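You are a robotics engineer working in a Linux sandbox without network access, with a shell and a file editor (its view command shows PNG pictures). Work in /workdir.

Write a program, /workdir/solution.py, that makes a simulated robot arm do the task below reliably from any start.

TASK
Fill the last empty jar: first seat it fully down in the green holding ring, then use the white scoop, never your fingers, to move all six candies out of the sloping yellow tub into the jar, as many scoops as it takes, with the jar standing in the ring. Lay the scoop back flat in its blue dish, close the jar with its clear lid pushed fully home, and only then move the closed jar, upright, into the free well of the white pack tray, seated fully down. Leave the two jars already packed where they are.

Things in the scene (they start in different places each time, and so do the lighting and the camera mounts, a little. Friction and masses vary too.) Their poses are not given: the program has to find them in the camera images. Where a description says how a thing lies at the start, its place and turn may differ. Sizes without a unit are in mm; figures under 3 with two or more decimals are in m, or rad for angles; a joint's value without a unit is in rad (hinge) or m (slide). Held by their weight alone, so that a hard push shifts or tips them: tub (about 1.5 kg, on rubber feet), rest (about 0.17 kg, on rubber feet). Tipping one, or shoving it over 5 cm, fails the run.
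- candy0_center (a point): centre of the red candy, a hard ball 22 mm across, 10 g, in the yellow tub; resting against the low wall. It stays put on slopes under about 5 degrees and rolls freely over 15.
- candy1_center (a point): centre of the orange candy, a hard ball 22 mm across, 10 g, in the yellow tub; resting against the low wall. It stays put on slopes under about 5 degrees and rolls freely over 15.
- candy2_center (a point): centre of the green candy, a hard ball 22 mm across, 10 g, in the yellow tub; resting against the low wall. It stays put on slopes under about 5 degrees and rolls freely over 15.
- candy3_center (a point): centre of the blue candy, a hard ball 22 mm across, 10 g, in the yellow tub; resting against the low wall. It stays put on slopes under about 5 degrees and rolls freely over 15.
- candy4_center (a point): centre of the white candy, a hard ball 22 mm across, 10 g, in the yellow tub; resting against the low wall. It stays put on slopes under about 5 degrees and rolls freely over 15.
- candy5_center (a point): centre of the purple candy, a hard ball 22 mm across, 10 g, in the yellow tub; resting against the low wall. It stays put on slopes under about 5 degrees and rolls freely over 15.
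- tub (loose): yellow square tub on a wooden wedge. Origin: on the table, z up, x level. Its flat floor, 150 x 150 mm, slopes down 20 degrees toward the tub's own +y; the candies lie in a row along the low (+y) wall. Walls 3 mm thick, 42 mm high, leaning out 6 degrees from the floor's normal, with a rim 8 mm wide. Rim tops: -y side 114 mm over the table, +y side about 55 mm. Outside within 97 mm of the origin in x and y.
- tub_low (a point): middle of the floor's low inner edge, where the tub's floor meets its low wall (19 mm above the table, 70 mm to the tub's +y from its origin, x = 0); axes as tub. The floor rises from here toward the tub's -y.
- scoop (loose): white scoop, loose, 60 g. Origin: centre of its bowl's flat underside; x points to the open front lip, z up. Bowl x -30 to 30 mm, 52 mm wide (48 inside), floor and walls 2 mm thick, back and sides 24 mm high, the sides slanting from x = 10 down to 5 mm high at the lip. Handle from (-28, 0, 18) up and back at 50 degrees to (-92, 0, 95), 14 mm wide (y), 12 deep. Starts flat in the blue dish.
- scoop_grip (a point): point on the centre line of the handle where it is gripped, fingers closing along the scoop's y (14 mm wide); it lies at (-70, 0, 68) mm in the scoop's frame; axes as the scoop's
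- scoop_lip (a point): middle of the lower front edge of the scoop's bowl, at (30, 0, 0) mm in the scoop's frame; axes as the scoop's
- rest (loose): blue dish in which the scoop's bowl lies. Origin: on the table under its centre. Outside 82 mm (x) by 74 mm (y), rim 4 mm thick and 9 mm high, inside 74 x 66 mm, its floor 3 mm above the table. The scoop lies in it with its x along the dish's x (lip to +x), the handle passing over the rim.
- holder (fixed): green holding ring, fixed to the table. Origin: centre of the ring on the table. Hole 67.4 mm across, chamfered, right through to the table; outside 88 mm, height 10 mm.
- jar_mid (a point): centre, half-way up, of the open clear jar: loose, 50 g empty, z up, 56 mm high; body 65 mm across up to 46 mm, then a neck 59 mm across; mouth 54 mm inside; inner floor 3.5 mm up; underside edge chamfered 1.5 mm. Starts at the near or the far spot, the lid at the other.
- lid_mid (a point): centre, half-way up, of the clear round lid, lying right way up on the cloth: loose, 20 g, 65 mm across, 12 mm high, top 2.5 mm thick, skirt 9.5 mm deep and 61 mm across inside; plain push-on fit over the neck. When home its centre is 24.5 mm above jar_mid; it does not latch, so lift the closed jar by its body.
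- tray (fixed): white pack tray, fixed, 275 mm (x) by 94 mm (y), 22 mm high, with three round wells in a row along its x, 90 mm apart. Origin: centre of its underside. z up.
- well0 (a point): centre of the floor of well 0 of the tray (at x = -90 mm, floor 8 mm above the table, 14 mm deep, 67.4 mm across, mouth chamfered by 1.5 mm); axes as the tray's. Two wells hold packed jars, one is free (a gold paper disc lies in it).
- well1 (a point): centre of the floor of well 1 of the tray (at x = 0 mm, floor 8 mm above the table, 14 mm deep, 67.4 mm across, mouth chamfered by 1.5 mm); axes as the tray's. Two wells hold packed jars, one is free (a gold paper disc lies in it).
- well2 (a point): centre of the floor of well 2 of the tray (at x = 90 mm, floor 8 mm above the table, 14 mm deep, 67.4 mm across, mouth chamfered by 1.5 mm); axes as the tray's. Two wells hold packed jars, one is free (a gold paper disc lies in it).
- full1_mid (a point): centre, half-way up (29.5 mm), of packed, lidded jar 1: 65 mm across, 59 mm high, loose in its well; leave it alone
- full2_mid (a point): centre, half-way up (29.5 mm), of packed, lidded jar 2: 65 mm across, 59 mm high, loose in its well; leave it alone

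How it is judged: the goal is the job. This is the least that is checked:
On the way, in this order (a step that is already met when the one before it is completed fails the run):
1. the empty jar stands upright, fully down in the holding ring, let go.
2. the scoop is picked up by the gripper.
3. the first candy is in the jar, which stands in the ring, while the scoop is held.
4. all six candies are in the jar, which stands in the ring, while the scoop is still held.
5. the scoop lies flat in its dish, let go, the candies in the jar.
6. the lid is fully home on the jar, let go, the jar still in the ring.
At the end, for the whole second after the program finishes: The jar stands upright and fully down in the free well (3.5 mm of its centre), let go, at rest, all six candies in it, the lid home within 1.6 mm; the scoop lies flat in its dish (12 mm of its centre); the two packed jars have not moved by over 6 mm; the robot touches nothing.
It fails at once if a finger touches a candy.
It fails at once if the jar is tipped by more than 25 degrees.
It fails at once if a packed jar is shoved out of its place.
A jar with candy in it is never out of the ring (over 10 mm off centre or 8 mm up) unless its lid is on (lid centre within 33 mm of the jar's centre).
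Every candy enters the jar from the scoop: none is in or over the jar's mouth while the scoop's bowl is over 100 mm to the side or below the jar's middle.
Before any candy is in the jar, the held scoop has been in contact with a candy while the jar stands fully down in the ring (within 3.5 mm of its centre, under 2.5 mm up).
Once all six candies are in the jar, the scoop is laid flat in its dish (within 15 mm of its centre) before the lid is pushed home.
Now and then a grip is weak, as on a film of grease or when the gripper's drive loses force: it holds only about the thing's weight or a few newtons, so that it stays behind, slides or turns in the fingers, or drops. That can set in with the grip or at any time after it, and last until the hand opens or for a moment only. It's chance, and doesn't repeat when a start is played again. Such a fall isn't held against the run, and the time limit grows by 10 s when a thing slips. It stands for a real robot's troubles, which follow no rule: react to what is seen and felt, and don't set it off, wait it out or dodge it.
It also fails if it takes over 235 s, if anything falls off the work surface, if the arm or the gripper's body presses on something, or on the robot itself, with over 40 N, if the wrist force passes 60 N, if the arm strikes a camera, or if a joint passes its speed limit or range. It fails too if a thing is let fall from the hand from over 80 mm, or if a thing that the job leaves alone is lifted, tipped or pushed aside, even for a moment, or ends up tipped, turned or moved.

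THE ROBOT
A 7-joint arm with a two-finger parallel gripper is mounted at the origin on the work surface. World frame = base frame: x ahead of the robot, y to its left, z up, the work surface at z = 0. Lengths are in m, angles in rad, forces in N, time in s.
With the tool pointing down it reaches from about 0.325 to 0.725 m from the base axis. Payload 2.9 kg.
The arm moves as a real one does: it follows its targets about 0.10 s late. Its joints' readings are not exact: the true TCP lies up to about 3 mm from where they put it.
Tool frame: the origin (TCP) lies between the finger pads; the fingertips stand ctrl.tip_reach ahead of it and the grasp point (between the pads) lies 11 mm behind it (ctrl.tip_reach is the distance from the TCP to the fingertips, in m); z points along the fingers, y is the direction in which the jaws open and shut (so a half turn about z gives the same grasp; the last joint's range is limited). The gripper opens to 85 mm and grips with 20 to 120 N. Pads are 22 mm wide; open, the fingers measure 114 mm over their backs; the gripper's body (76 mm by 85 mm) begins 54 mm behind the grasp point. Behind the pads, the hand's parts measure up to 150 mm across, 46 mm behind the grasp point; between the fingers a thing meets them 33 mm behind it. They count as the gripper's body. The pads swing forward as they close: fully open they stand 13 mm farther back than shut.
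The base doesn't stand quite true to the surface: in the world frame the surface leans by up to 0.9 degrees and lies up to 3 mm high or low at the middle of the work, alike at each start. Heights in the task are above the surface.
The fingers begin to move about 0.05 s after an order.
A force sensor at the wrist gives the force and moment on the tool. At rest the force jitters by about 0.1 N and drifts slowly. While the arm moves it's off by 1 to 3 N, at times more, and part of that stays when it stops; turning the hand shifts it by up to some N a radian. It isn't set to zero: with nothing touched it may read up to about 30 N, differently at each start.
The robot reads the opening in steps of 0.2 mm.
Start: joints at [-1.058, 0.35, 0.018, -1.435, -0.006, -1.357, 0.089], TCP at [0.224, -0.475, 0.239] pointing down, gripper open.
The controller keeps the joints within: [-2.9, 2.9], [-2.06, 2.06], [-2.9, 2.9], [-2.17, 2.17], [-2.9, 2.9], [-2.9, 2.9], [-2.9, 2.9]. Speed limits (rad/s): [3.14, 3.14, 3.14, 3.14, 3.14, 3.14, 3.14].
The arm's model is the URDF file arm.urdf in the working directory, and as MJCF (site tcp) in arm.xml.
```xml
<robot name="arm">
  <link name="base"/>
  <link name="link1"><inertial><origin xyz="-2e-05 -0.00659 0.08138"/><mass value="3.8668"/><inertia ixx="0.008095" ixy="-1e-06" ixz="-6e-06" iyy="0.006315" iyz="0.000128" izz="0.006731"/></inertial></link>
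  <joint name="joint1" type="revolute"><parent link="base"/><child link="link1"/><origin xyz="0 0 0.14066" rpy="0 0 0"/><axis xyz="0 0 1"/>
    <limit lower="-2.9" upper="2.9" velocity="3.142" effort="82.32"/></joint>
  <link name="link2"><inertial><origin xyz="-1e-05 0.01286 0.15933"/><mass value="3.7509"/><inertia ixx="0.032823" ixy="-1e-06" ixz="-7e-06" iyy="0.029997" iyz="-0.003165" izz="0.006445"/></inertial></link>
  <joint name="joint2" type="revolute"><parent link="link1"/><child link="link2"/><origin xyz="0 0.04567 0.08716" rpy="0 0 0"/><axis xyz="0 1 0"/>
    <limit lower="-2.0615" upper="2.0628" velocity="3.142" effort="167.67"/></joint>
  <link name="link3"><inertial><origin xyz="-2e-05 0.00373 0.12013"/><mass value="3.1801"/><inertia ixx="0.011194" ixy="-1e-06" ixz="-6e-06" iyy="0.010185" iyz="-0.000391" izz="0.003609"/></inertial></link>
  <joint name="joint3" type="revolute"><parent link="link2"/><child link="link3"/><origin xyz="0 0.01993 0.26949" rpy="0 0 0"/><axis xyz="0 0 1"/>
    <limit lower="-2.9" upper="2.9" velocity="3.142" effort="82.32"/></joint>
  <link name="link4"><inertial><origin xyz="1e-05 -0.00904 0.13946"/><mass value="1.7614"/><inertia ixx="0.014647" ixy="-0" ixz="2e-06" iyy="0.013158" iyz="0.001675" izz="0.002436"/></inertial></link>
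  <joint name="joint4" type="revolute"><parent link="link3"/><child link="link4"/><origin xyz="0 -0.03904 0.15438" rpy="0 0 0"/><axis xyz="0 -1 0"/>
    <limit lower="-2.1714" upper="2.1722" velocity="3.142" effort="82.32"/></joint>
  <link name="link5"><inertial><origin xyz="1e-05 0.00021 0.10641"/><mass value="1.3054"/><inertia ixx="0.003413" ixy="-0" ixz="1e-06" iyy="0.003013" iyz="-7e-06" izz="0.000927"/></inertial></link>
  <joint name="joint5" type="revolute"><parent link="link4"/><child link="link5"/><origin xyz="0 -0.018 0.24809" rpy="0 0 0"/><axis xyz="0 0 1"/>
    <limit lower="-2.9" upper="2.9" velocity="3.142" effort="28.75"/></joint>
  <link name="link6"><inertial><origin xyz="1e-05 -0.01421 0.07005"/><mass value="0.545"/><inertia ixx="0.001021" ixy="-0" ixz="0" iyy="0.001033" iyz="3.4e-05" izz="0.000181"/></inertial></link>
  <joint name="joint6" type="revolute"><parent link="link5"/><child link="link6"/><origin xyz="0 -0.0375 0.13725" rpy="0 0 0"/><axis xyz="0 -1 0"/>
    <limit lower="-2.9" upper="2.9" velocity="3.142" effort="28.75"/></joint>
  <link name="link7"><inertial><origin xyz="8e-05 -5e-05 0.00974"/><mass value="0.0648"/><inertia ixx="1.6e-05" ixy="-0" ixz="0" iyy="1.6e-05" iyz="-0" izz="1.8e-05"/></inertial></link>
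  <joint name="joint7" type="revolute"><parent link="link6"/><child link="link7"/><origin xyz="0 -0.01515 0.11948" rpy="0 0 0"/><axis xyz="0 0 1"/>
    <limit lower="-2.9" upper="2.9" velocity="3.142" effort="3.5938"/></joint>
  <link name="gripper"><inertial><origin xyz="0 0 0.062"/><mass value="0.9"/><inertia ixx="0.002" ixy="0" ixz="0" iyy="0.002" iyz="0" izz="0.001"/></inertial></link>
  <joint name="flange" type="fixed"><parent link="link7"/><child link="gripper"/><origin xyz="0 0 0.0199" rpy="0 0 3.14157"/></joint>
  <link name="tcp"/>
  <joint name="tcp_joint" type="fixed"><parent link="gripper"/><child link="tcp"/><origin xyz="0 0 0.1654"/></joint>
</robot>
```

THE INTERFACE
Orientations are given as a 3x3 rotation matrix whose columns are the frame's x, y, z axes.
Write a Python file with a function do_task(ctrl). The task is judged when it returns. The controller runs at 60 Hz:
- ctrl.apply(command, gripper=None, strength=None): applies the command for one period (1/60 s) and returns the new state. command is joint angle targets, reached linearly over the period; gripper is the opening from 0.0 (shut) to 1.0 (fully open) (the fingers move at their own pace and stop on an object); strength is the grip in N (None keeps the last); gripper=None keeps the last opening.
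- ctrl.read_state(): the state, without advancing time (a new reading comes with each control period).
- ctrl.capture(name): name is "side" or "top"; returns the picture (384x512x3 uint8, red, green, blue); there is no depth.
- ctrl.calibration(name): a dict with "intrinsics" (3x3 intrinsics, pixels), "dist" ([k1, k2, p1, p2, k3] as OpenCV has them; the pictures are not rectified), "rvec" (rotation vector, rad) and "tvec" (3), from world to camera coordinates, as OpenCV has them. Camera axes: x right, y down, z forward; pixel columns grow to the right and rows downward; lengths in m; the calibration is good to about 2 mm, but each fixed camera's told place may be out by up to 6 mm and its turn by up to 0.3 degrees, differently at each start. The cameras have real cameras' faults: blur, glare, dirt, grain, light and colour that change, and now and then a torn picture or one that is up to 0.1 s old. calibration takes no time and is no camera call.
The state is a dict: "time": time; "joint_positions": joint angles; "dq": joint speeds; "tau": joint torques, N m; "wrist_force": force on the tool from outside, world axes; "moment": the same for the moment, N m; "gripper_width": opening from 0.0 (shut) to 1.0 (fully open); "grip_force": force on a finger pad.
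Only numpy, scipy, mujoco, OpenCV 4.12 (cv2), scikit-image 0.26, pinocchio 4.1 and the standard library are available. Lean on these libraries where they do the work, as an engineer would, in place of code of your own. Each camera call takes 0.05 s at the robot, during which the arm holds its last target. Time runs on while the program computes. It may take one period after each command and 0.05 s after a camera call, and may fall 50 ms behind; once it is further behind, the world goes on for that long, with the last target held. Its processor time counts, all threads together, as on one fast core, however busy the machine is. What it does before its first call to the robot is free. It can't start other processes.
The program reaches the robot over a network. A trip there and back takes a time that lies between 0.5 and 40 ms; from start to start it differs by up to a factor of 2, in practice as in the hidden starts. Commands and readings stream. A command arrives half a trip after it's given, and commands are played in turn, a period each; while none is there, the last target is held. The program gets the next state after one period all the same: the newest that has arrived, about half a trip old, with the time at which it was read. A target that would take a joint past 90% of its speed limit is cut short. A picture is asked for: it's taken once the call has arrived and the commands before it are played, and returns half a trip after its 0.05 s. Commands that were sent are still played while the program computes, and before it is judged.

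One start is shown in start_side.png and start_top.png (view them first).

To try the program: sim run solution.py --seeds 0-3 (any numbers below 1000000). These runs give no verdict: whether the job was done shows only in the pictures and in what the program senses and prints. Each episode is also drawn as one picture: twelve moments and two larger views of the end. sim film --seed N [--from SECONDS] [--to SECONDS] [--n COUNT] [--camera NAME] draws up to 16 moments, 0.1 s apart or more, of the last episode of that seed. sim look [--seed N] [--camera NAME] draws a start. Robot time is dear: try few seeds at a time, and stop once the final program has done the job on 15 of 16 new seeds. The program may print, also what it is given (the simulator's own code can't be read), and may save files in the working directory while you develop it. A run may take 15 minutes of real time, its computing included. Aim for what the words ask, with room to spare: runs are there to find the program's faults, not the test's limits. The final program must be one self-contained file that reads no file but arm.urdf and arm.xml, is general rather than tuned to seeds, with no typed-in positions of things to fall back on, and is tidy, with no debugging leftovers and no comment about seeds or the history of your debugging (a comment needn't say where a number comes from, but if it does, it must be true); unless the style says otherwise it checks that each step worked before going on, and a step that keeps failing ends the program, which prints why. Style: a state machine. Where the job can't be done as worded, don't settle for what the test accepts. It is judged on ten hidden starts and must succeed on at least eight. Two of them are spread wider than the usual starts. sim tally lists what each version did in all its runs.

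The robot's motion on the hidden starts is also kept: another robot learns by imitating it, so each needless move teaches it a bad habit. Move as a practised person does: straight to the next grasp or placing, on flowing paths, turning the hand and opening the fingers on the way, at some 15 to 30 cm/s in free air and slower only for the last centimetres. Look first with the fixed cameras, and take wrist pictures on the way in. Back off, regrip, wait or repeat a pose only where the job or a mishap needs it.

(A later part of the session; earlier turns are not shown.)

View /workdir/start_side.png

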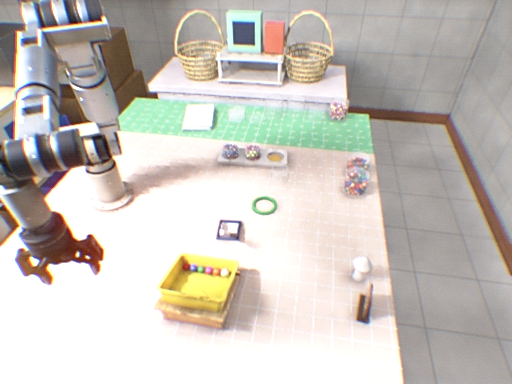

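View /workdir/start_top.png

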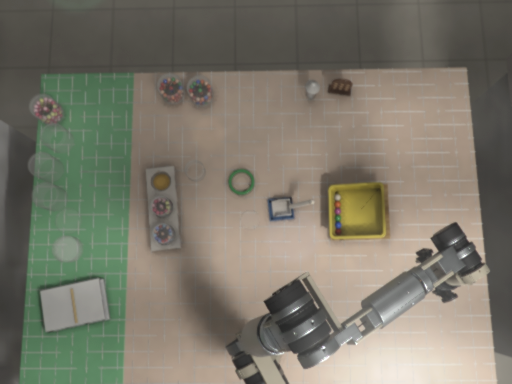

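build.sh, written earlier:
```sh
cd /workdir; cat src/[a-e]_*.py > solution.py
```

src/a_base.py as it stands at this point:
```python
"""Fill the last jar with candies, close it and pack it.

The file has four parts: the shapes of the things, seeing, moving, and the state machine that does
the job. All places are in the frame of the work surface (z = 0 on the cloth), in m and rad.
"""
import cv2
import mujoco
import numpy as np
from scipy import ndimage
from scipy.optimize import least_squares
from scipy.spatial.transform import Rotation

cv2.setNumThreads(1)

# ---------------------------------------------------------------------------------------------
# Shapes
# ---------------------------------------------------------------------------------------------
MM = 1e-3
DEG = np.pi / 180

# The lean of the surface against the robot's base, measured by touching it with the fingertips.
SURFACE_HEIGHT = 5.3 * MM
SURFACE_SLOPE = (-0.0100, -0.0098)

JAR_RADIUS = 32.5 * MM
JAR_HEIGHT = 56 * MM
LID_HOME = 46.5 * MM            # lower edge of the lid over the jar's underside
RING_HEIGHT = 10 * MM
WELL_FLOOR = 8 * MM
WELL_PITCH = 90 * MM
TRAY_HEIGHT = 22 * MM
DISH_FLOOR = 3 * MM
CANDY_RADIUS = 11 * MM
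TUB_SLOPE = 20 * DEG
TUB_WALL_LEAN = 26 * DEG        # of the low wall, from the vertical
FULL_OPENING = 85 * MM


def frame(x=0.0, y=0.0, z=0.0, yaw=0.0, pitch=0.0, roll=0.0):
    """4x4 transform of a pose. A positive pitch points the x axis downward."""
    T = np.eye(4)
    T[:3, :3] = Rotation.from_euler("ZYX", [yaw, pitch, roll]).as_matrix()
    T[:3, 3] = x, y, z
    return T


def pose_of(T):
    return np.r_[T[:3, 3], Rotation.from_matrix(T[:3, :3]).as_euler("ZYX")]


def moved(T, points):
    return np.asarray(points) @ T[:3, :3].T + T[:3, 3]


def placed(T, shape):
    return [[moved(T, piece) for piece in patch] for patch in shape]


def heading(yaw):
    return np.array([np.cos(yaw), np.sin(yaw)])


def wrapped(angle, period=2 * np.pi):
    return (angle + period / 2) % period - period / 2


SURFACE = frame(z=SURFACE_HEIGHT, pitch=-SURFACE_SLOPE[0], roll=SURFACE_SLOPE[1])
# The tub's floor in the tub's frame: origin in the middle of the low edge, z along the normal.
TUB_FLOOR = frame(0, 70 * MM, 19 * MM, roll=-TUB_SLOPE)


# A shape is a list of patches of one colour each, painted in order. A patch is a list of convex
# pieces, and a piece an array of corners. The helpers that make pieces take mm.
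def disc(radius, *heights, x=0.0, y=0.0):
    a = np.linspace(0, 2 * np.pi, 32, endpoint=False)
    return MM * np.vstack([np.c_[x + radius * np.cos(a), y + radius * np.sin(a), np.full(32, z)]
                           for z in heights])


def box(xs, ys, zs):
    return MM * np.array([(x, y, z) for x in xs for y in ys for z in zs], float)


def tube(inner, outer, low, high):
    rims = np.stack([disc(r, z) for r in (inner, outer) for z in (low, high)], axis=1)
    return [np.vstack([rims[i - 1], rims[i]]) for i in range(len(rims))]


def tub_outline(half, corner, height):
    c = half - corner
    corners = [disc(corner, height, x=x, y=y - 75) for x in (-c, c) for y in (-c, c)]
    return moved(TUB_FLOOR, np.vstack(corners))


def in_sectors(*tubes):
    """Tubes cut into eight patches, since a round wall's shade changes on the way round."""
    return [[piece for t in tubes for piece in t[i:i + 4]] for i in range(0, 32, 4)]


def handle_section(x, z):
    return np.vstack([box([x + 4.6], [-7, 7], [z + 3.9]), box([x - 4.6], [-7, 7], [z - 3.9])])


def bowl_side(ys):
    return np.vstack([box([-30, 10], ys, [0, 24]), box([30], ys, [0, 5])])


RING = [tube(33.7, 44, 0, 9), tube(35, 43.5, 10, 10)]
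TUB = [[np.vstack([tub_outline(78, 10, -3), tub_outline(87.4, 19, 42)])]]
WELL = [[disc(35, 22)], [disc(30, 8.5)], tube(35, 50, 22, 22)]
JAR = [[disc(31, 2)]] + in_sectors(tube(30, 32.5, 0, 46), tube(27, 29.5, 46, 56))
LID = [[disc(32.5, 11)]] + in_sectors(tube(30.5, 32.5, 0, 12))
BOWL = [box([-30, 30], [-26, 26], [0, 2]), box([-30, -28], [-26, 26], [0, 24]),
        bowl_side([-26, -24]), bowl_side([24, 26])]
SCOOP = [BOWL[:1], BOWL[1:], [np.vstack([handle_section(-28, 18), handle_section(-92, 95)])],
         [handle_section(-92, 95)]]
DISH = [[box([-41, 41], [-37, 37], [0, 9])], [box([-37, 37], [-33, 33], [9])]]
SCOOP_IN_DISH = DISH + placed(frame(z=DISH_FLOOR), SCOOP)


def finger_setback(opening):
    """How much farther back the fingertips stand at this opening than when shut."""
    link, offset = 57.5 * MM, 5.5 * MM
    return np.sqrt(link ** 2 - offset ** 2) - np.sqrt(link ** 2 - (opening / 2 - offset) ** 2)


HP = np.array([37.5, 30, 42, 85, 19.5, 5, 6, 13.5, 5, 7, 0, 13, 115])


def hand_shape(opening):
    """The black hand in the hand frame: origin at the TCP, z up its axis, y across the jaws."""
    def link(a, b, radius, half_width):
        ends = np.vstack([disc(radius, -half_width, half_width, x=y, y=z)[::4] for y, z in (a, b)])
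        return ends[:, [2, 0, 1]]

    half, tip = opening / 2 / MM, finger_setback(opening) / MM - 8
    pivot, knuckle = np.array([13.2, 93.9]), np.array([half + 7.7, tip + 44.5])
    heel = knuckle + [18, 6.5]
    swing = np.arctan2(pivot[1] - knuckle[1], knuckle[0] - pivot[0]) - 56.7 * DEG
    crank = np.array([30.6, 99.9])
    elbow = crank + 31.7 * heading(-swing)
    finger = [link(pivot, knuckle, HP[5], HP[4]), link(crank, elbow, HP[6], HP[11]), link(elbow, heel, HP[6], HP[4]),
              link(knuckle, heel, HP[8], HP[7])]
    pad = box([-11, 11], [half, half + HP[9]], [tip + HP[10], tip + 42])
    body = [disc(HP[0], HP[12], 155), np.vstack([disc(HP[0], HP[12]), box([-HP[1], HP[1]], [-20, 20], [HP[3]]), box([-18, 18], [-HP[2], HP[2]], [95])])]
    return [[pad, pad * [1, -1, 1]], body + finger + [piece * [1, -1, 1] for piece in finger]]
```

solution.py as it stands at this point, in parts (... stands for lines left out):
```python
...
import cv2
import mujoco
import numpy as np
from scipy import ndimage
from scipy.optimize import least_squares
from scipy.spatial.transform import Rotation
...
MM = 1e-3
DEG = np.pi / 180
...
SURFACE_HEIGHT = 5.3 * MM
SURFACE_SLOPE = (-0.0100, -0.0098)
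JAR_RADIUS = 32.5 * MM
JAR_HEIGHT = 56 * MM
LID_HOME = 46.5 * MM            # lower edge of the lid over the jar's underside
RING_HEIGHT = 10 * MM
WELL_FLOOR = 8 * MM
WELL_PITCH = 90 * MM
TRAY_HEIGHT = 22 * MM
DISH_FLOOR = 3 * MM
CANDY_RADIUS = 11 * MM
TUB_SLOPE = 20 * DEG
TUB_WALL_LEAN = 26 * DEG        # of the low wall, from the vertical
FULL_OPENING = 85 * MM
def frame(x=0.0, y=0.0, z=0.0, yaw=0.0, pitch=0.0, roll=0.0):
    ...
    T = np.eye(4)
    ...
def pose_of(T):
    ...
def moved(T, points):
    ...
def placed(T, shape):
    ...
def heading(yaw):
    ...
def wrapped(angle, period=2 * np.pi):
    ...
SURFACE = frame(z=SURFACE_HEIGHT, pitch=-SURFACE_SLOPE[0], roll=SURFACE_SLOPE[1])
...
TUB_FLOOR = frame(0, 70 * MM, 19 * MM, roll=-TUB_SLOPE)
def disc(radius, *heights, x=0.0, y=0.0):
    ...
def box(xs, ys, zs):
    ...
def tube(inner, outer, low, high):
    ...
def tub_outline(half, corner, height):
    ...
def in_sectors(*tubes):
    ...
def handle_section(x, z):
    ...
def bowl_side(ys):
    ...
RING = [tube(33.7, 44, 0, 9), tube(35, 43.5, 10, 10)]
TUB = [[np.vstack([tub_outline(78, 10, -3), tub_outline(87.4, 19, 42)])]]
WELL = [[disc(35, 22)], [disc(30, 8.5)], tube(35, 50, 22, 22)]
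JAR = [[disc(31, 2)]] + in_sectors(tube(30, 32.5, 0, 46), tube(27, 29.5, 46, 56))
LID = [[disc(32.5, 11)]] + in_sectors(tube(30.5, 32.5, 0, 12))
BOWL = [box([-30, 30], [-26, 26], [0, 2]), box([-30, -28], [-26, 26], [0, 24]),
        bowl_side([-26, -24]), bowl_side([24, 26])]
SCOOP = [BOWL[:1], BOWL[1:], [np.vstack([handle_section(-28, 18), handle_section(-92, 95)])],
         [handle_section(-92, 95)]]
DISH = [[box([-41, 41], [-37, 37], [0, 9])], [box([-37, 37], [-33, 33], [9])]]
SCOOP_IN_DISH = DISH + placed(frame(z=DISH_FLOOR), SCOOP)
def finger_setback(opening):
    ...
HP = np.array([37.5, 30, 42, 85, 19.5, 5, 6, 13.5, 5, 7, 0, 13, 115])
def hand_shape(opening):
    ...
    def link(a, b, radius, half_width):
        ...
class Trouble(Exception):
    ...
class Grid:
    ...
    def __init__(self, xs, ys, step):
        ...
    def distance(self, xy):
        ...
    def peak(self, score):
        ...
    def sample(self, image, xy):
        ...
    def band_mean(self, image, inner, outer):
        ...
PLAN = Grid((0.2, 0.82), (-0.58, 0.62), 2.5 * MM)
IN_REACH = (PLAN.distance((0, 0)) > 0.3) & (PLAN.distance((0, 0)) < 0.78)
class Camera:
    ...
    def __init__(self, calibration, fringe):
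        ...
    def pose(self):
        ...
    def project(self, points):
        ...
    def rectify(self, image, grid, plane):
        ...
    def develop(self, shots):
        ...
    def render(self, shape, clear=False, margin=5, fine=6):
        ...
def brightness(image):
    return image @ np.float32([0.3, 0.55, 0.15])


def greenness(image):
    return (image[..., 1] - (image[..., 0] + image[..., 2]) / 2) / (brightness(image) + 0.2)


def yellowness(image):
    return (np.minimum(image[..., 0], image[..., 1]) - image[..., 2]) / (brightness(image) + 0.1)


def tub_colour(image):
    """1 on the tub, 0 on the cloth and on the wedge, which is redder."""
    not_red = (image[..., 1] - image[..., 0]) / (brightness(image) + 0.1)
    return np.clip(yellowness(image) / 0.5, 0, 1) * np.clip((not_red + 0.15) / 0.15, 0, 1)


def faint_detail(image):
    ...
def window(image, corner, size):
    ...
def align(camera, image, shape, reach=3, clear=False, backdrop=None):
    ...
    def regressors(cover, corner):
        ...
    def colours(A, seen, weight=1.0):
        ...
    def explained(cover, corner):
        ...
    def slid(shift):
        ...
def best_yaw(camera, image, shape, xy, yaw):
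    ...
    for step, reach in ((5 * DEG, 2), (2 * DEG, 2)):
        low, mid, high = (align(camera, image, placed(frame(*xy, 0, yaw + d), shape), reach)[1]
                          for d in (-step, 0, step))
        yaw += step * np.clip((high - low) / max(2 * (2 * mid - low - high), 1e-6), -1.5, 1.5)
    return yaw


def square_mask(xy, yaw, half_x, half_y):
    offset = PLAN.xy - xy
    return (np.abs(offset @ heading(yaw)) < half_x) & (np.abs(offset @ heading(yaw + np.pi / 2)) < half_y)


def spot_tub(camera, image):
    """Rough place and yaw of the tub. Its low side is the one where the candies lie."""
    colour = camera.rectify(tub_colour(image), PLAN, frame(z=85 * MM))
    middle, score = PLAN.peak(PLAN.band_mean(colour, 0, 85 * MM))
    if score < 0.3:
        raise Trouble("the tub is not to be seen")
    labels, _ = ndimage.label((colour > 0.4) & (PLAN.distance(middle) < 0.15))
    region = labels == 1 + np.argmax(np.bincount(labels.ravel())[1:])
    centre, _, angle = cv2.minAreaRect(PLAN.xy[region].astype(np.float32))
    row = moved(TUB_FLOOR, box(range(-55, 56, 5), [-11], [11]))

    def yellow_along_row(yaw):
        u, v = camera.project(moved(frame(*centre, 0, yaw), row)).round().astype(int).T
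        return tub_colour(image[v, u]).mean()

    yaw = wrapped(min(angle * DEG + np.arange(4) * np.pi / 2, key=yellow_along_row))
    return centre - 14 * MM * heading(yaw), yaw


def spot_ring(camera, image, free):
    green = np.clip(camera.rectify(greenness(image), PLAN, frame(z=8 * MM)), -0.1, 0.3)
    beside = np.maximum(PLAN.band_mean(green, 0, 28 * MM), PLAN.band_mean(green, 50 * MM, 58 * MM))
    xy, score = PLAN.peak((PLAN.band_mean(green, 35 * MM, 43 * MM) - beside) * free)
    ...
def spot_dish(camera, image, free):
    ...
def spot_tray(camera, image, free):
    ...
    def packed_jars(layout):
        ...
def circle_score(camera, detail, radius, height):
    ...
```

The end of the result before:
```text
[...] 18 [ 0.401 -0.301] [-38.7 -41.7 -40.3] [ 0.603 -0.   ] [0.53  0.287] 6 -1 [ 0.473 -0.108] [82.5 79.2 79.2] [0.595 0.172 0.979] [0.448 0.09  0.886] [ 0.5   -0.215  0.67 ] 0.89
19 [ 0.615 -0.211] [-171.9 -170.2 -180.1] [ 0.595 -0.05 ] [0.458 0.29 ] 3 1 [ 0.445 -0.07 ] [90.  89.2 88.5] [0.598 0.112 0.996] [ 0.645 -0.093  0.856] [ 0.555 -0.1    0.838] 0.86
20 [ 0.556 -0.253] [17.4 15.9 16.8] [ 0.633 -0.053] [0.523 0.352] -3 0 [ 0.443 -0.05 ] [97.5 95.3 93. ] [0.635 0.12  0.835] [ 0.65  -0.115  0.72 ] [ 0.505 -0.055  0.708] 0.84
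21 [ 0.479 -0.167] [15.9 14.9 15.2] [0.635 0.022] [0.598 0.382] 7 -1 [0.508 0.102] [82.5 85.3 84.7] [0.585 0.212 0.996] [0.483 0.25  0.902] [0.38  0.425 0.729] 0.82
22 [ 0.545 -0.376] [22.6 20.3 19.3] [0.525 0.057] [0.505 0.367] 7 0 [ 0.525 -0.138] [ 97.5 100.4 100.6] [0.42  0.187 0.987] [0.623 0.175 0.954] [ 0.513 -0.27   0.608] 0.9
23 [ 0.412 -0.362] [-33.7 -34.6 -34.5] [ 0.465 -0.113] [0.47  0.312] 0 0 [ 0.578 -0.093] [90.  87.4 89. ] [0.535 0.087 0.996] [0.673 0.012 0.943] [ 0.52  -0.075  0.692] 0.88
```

```bash
cd /workdir; cat > t2.py <<'E'
from solution import *
import pickle,time
def ov(cam,img,shape,shift,size=300,gain=140):
    P=cam.project(np.vstack([p for q in shape for p in q]))+shift;c=(P.min(0)+P.max(0))/2;n=int(np.ptp(P,axis=0).max()*1.3)+2;o=(c-n/2).astype(int);k=size/n
    w=window(img,o,(n,n));w=np.broadcast_to(w,(n,n,3))[...,::-1]
    im=(cv2.resize(w,(size,size),interpolation=cv2.INTER_CUBIC)*gain).clip(0,255).astype(np.uint8)
    for q in shape:
        m=np.zeros((size,size),np.uint8)
        for p in q: cv2.fillConvexPoly(m,cv2.convexHull(((cam.project(p)+shift-o+.5)*k).astype(np.int32)),255)
        cv2.drawContours(im,cv2.findContours(m,cv2.RETR_LIST,cv2.CHAIN_APPROX_NONE)[0],-1,(0,0,255),1)
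    return im
def sheet(ims,n,f='pics/b.png'):
    ims=ims+[ims[0]*0]*(-len(ims)%n)
    cv2.imwrite(f,np.vstack([np.hstack(ims[j:j+n]) for j in range(0,len(ims),n)]))
if __name__=='__main__':
  ims=[]
  for i in (0,1,4,5,12,23):
    d=pickle.load(open(f'data/s{i}.pkl','rb'))
    top,side=Camera(d['cal']['top'],0),Camera(d['cal']['side'],.005)
    T,S=top.develop(d['top'][:4]),side.develop(d['side'][:4])
    tub,ty=spot_tub(top,T);free=IN_REACH&~square_mask(tub,ty,.11,.11)
    ty=best_yaw(top,tub_colour(T),TUB,tub,ty);sh=placed(frame(*tub,0,ty),TUB)
    well,wy,mid=spot_tray(top,T,free)
    for c,I in ((top,T),(side,S)):
        s,e=align(c,tub_colour(I),sh,5);print(i,s,e)
        ims+=[ov(c,I,sh+placed(frame(*tub,0,ty),[[tub_outline(79.4,11,42)],[moved(TUB_FLOOR,box([-64,64],[-10],[11]))]]),s),ov(c,tub_colour(I),sh,s,gain=250)]
    for c,I in ((top,T),(side,S)):
        sh=placed(frame(*well),WELL);s,e=align(c,I,sh,4);ims.append(ov(c,I,sh,s))
  sheet(ims,6)
E
export OMP_NUM_THREADS=1 OPENBLAS_NUM_THREADS=1; python3 t2.py
```

View /workdir/pics/b.png

```text
0 [ 4.62117753 -2.84157495] 0.5178991796969306
0 [2.3203387  4.10565053] 0.27553005865520397
1 [ 3.23524912 -4.36024536] 0.4853218107928422
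1 [4.6120398  4.69348655] 0.23317877118776353
4 [ 4.6050341  -2.09378844] 0.6047739618569095
4 [2.60980181 5.06004028] 0.26883822916715083
5 [ 3.49855061 -4.15186509] 0.5283088272477543
5 [5.87988567 0.5       ] 0.13920415596100233
12 [ 4.48712796 -3.28078588] 0.4889902155294579
12 [1.08961146 5.49822285] 0.48696206457904023
23 [2.17979942 4.01242451] 0.1733258923284372
23 [-0.02530616  4.039192  ] 0.39218197949095535
```

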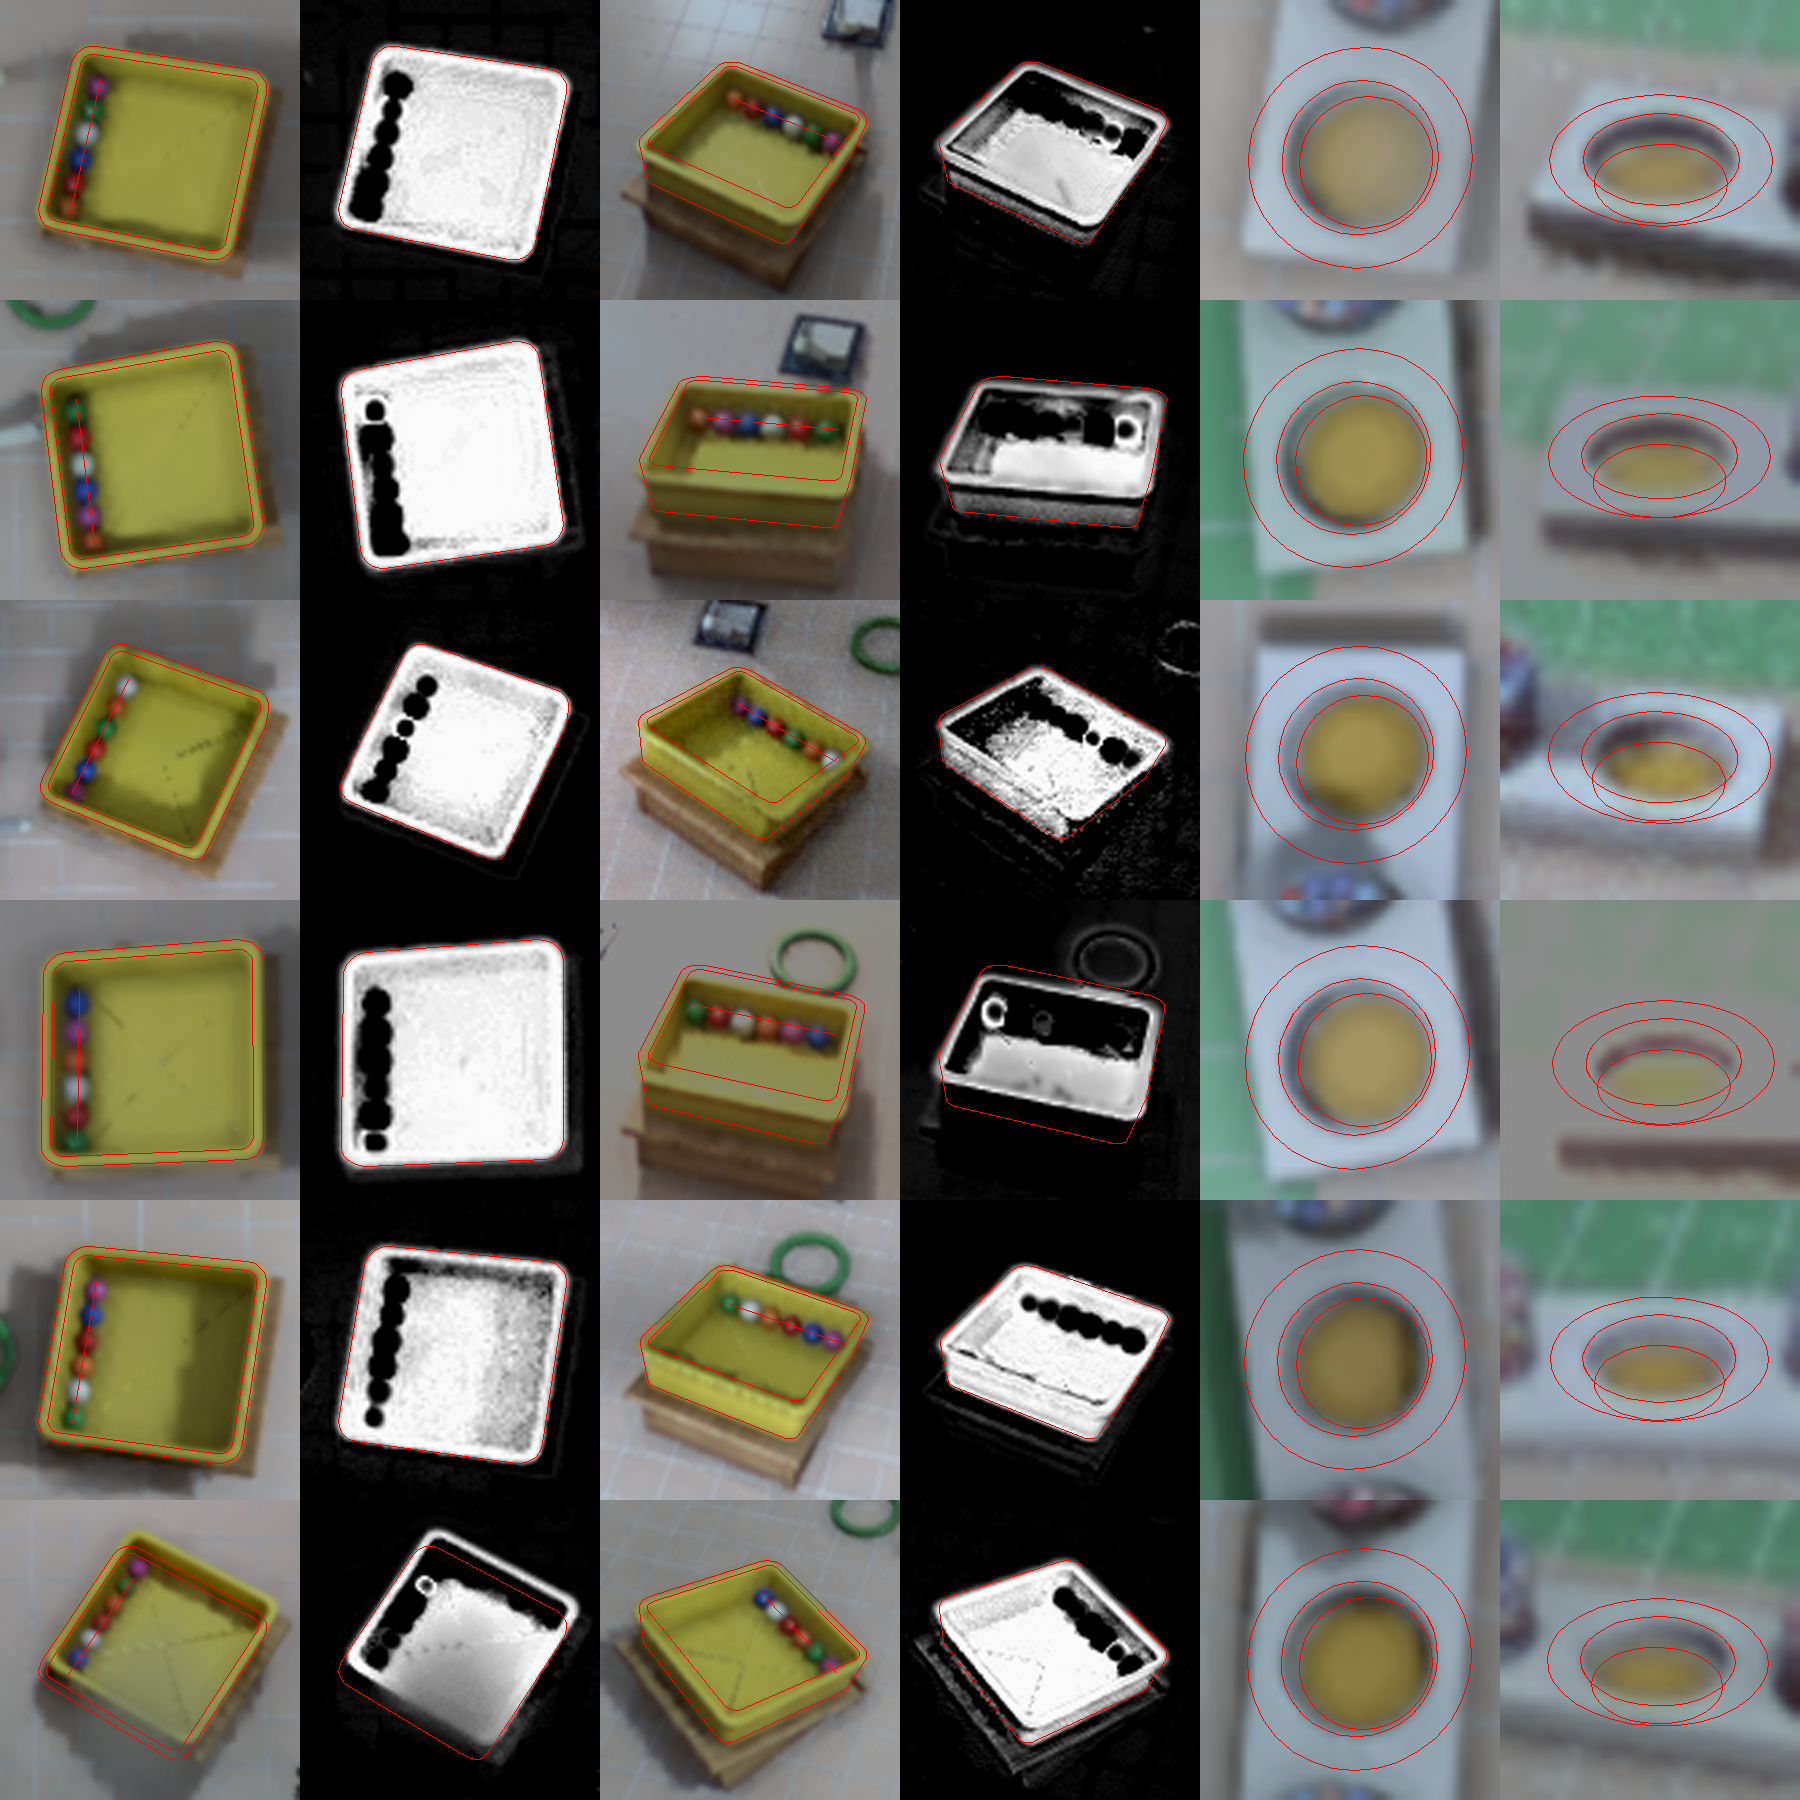

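```bash
cd /workdir; cat > ed.py <<'E'
import re
def sub(f,a,b,n=1):
    f='/workdir/src/'+f;s=open(f).read();assert s.count(a)>=1,(f,a);assert n==0 or s.count(a)==n,(s.count(a),a);open(f,'w').write(s.replace(a,b))
def redef(f,name,new):
    """replace a def/class block (any indent)"""
    f='/workdir/src/'+f;s=open(f).read()
    ms=list(re.finditer(r'^( *)(def|class) '+name+r'\b',s,re.M));assert len(ms)==1,(name,len(ms));m=ms[0]
    ind=len(m.group(1));e=re.compile(r'^ {0,%d}\S'%ind,re.M).search(s,s.index('\n',m.end()))
    end=e.start() if e else len(s);old=s[m.start():end];tail=old[len(old.rstrip('\n')):]
    open(f,'w').write(s[:m.start()]+(new.strip('\n')+tail if new else '')+s[end:])
E
cat > e.py <<'E'
from ed import *
f='b_see.py'
redef(f,'tub_colour','')
redef(f,'yellowness','''
def yellowness(image):
    return (np.minimum(image[..., 0], image[..., 1]) - image[..., 2]) / (brightness(image) + 0.1)
''')
sub(f,'def square_mask','''def trace_tub(camera, image, xy, yaw):
    """Pull the tub's outline onto the edge of the yellow. Returns its place and yaw."""
    colour = cv2.GaussianBlur(yellowness(image), (0, 0), 0.6)
    pose = np.r_[xy, yaw, 0]        # the last entry is by how many pixels the yellow spills over
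    for reach in (8, 5, 3, 2):
        corners = camera.project(moved(frame(*pose[:2], 0, pose[2]), TUB))
        hull = cv2.convexHull(corners.astype(np.float32), returnPoints=False)[:, 0]
        points, normals = [], []
        for a, b in zip(hull, np.roll(hull, -1)):
            du, dv = corners[b] - corners[a]
            length = np.hypot(du, dv)
            for along in np.arange(0.5, length, 1.5):
                points.append(TUB[a] + (TUB[b] - TUB[a]) * along / length)
                normals.append((dv / length, -du / length))
        normals, offsets = np.array(normals), np.arange(-reach, reach, 0.1)

        def outline(p):
            return camera.project(moved(frame(*p[:2], 0, p[2]), points)) + p[3] * normals

        across = outline(pose)[:, None] + offsets[:, None] * normals[:, None]
        inner, outer = (cv2.remap(colour, np.float32(across + d * normals[:, None]), None, cv2.INTER_CUBIC)
                        for d in (-1, 1))
        edge = across[np.arange(len(across)), np.argmax(inner - outer, axis=1)]
        pose = least_squares(lambda p: np.sum((outline(p) - edge) * normals, axis=1), pose,
                             loss="soft_l1", f_scale=0.2, x_scale="jac", max_nfev=12).x
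    return pose[:2], pose[2]


def square_mask''')
redef(f,'spot_tub','''
def spot_tub(camera, image):
    """Rough place and yaw of the tub. Its low side is the one where the candies lie."""
    colour = np.clip(camera.rectify(yellowness(image), PLAN, frame(z=85 * MM)), 0, 0.6)
    middle, score = PLAN.peak(PLAN.band_mean(colour, 0, 90 * MM))
    if score < 0.15:
        raise Trouble("the tub is not to be seen")
    labels, _ = ndimage.label((colour > 0.7 * score) & (PLAN.distance(middle) < 0.15))
    region = labels == 1 + np.argmax(np.bincount(labels.ravel())[1:])
    centre, _, angle = cv2.minAreaRect(PLAN.xy[region].astype(np.float32))
    plan = camera.rectify(image, PLAN, frame(z=85 * MM))
    inside = square_mask(centre, angle * DEG, 72 * MM, 72 * MM)
    hue = plan[inside] / (plan[inside].sum(1, keepdims=True) + 0.1)
    oddness = np.linalg.norm(hue - np.median(hue, axis=0), axis=1)
    low_side = PLAN.xy[inside][oddness > np.percentile(oddness, 93)].mean(0) - centre
    downhill = max(angle * DEG + np.arange(4) * np.pi / 2, key=lambda a: low_side @ heading(a))
    return centre - 14 * MM * heading(downhill), wrapped(downhill - np.pi / 2)
''')
sub('a_base.py','TUB = [[np.vstack([tub_outline(78, 10, -3), tub_outline(87.4, 19, 42)])]]','TUB = np.vstack([tub_outline(78, 10, -3), tub_outline(87.4, 19, 42)])')
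sub('a_base.py','[disc(30, 8.5)]','[disc(29, 8.5)]')
E
python3 e.py; sh build.sh
cat > t3.py <<'E'
from t2 import *
np.set_printoptions(precision=4,suppress=True,linewidth=200)
G=Grid((-.08,.08),(-.045,.012),.0015);ims=[]
for i in range(24):
    d=pickle.load(open(f'data/s{i}.pkl','rb'))
    top,side=Camera(d['cal']['top'],0),Camera(d['cal']['side'],.005)
    T,S=top.develop(d['top'][:4]),side.develop(d['side'][:4]);t0=time.time()
    a=spot_tub(top,T);b=trace_tub(top,T,*a);c=trace_tub(side,S,*b)
    print(i,a[0],b[0],c[0]-b[0],np.degrees([a[1],b[1],c[1]]).round(1),round(time.time()-t0,2))
    for cam,I,p in ((top,T,b),(side,S,c)):
        r=cam.rectify(I,G,frame(*p[0],0,p[1])@TUB_FLOOR@frame(z=.011)).transpose(1,0,2)[::-1]
        ims.append((cv2.resize(r,None,fx=3,fy=3)[...,::-1]*170).clip(0,255).astype(np.uint8))
sheet(ims,6)
E
export OMP_NUM_THREADS=1 OPENBLAS_NUM_THREADS=1; python3 t3.py
```

View /workdir/pics/b.png

```text
0 [ 0.4939 -0.3925] [ 0.4928 -0.39  ] [ 0.0068 -0.0014] [-12.3 -14.5 -14.3] 0.07
1 [ 0.4842 -0.2136] [ 0.4823 -0.2112] [ 0.0064 -0.0108] [9.  7.9 8.4] 0.07
2 [ 0.4785 -0.3243] [ 0.476  -0.3237] [0.0119 0.0073] [-12.1 -13.2 -13.8] 0.07
3 [ 0.5945 -0.2808] [ 0.5927 -0.2794] [0.0047 0.0044] [21.4 19.3 19.2] 0.07
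4 [ 0.5536 -0.2475] [ 0.5533 -0.2436] [ 0.0159 -0.0086] [-24.  -27.6 -28.1] 0.09
5 [ 0.6187 -0.2878] [ 0.6181 -0.2843] [0.0016 0.0033] [ 0.  -1.9 -1.4] 0.07
6 [ 0.4503 -0.27  ] [ 0.4499 -0.2674] [0.0058 0.0094] [-12.5 -13.5 -14.3] 0.08
7 [ 0.6198 -0.2268] [ 0.6167 -0.2239] [-0.0021  0.0063] [2.5 2.2 2.8] 0.07
8 [ 0.4758 -0.3353] [ 0.4762 -0.3329] [ 0.004  -0.0017] [-20.6 -23.2 -22.6] 0.08
9 [ 0.5875 -0.3097] [ 0.5849 -0.3075] [-0.0066  0.0022] [14.4 13.7 14. ] 0.08
10 [ 0.5288 -0.3752] [ 0.5271 -0.3723] [0.0064 0.0076] [ 0.  -1.8 -2.3] 0.08
11 [ 0.4479 -0.3388] [ 0.446  -0.3364] [0.0089 0.0043] [3.7 2.8 2.1] 0.08
12 [ 0.5005 -0.2951] [ 0.4999 -0.2932] [ 0.0025 -0.0029] [ -8.1 -10.  -10.2] 0.08
13 [ 0.6252 -0.1829] [ 0.6203 -0.1805] [-0.0009 -0.0002] [-14.  -16.7 -16. ] 0.07
14 [ 0.6016 -0.2423] [ 0.6003 -0.2413] [-0.0015 -0.0089] [24.6 21.8 21.7] 0.09
15 [ 0.4976 -0.2253] [ 0.497  -0.2238] [0.0033 0.0006] [14.  12.9 12.9] 0.08
16 [ 0.6237 -0.2553] [ 0.6227 -0.2529] [0.0065 0.0018] [ 1.5 -1.3 -0.9] 0.1
17 [ 0.5225 -0.2614] [ 0.5197 -0.2594] [ 0.0082 -0.0031] [17.9 17.2 17.8] 0.11
18 [ 0.4027 -0.3211] [ 0.4034 -0.3181] [0.0024 0.0023] [-39.8 -40.8 -40.1] 0.1
19 [ 0.6003 -0.2288] [ 0.5989 -0.2265] [-0.0021 -0.0044] [6.3 4.7 4.9] 0.09
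20 [ 0.5721 -0.2637] [ 0.5703 -0.2623] [0.0025 0.002 ] [18.4 16.3 16.4] 0.09
21 [ 0.4952 -0.1777] [ 0.4935 -0.1762] [-0.0106 -0.008 ] [15.9 15.1 15.1] 0.07
22 [ 0.5628 -0.3855] [ 0.561  -0.3843] [0.0023 0.0066] [22.3 21.1 20.8] 0.1
23 [ 0.4067 -0.3629] [ 0.4142 -0.3703] [ 0.0013 -0.0015] [-118.5 -120.2 -121.5] 0.1
```

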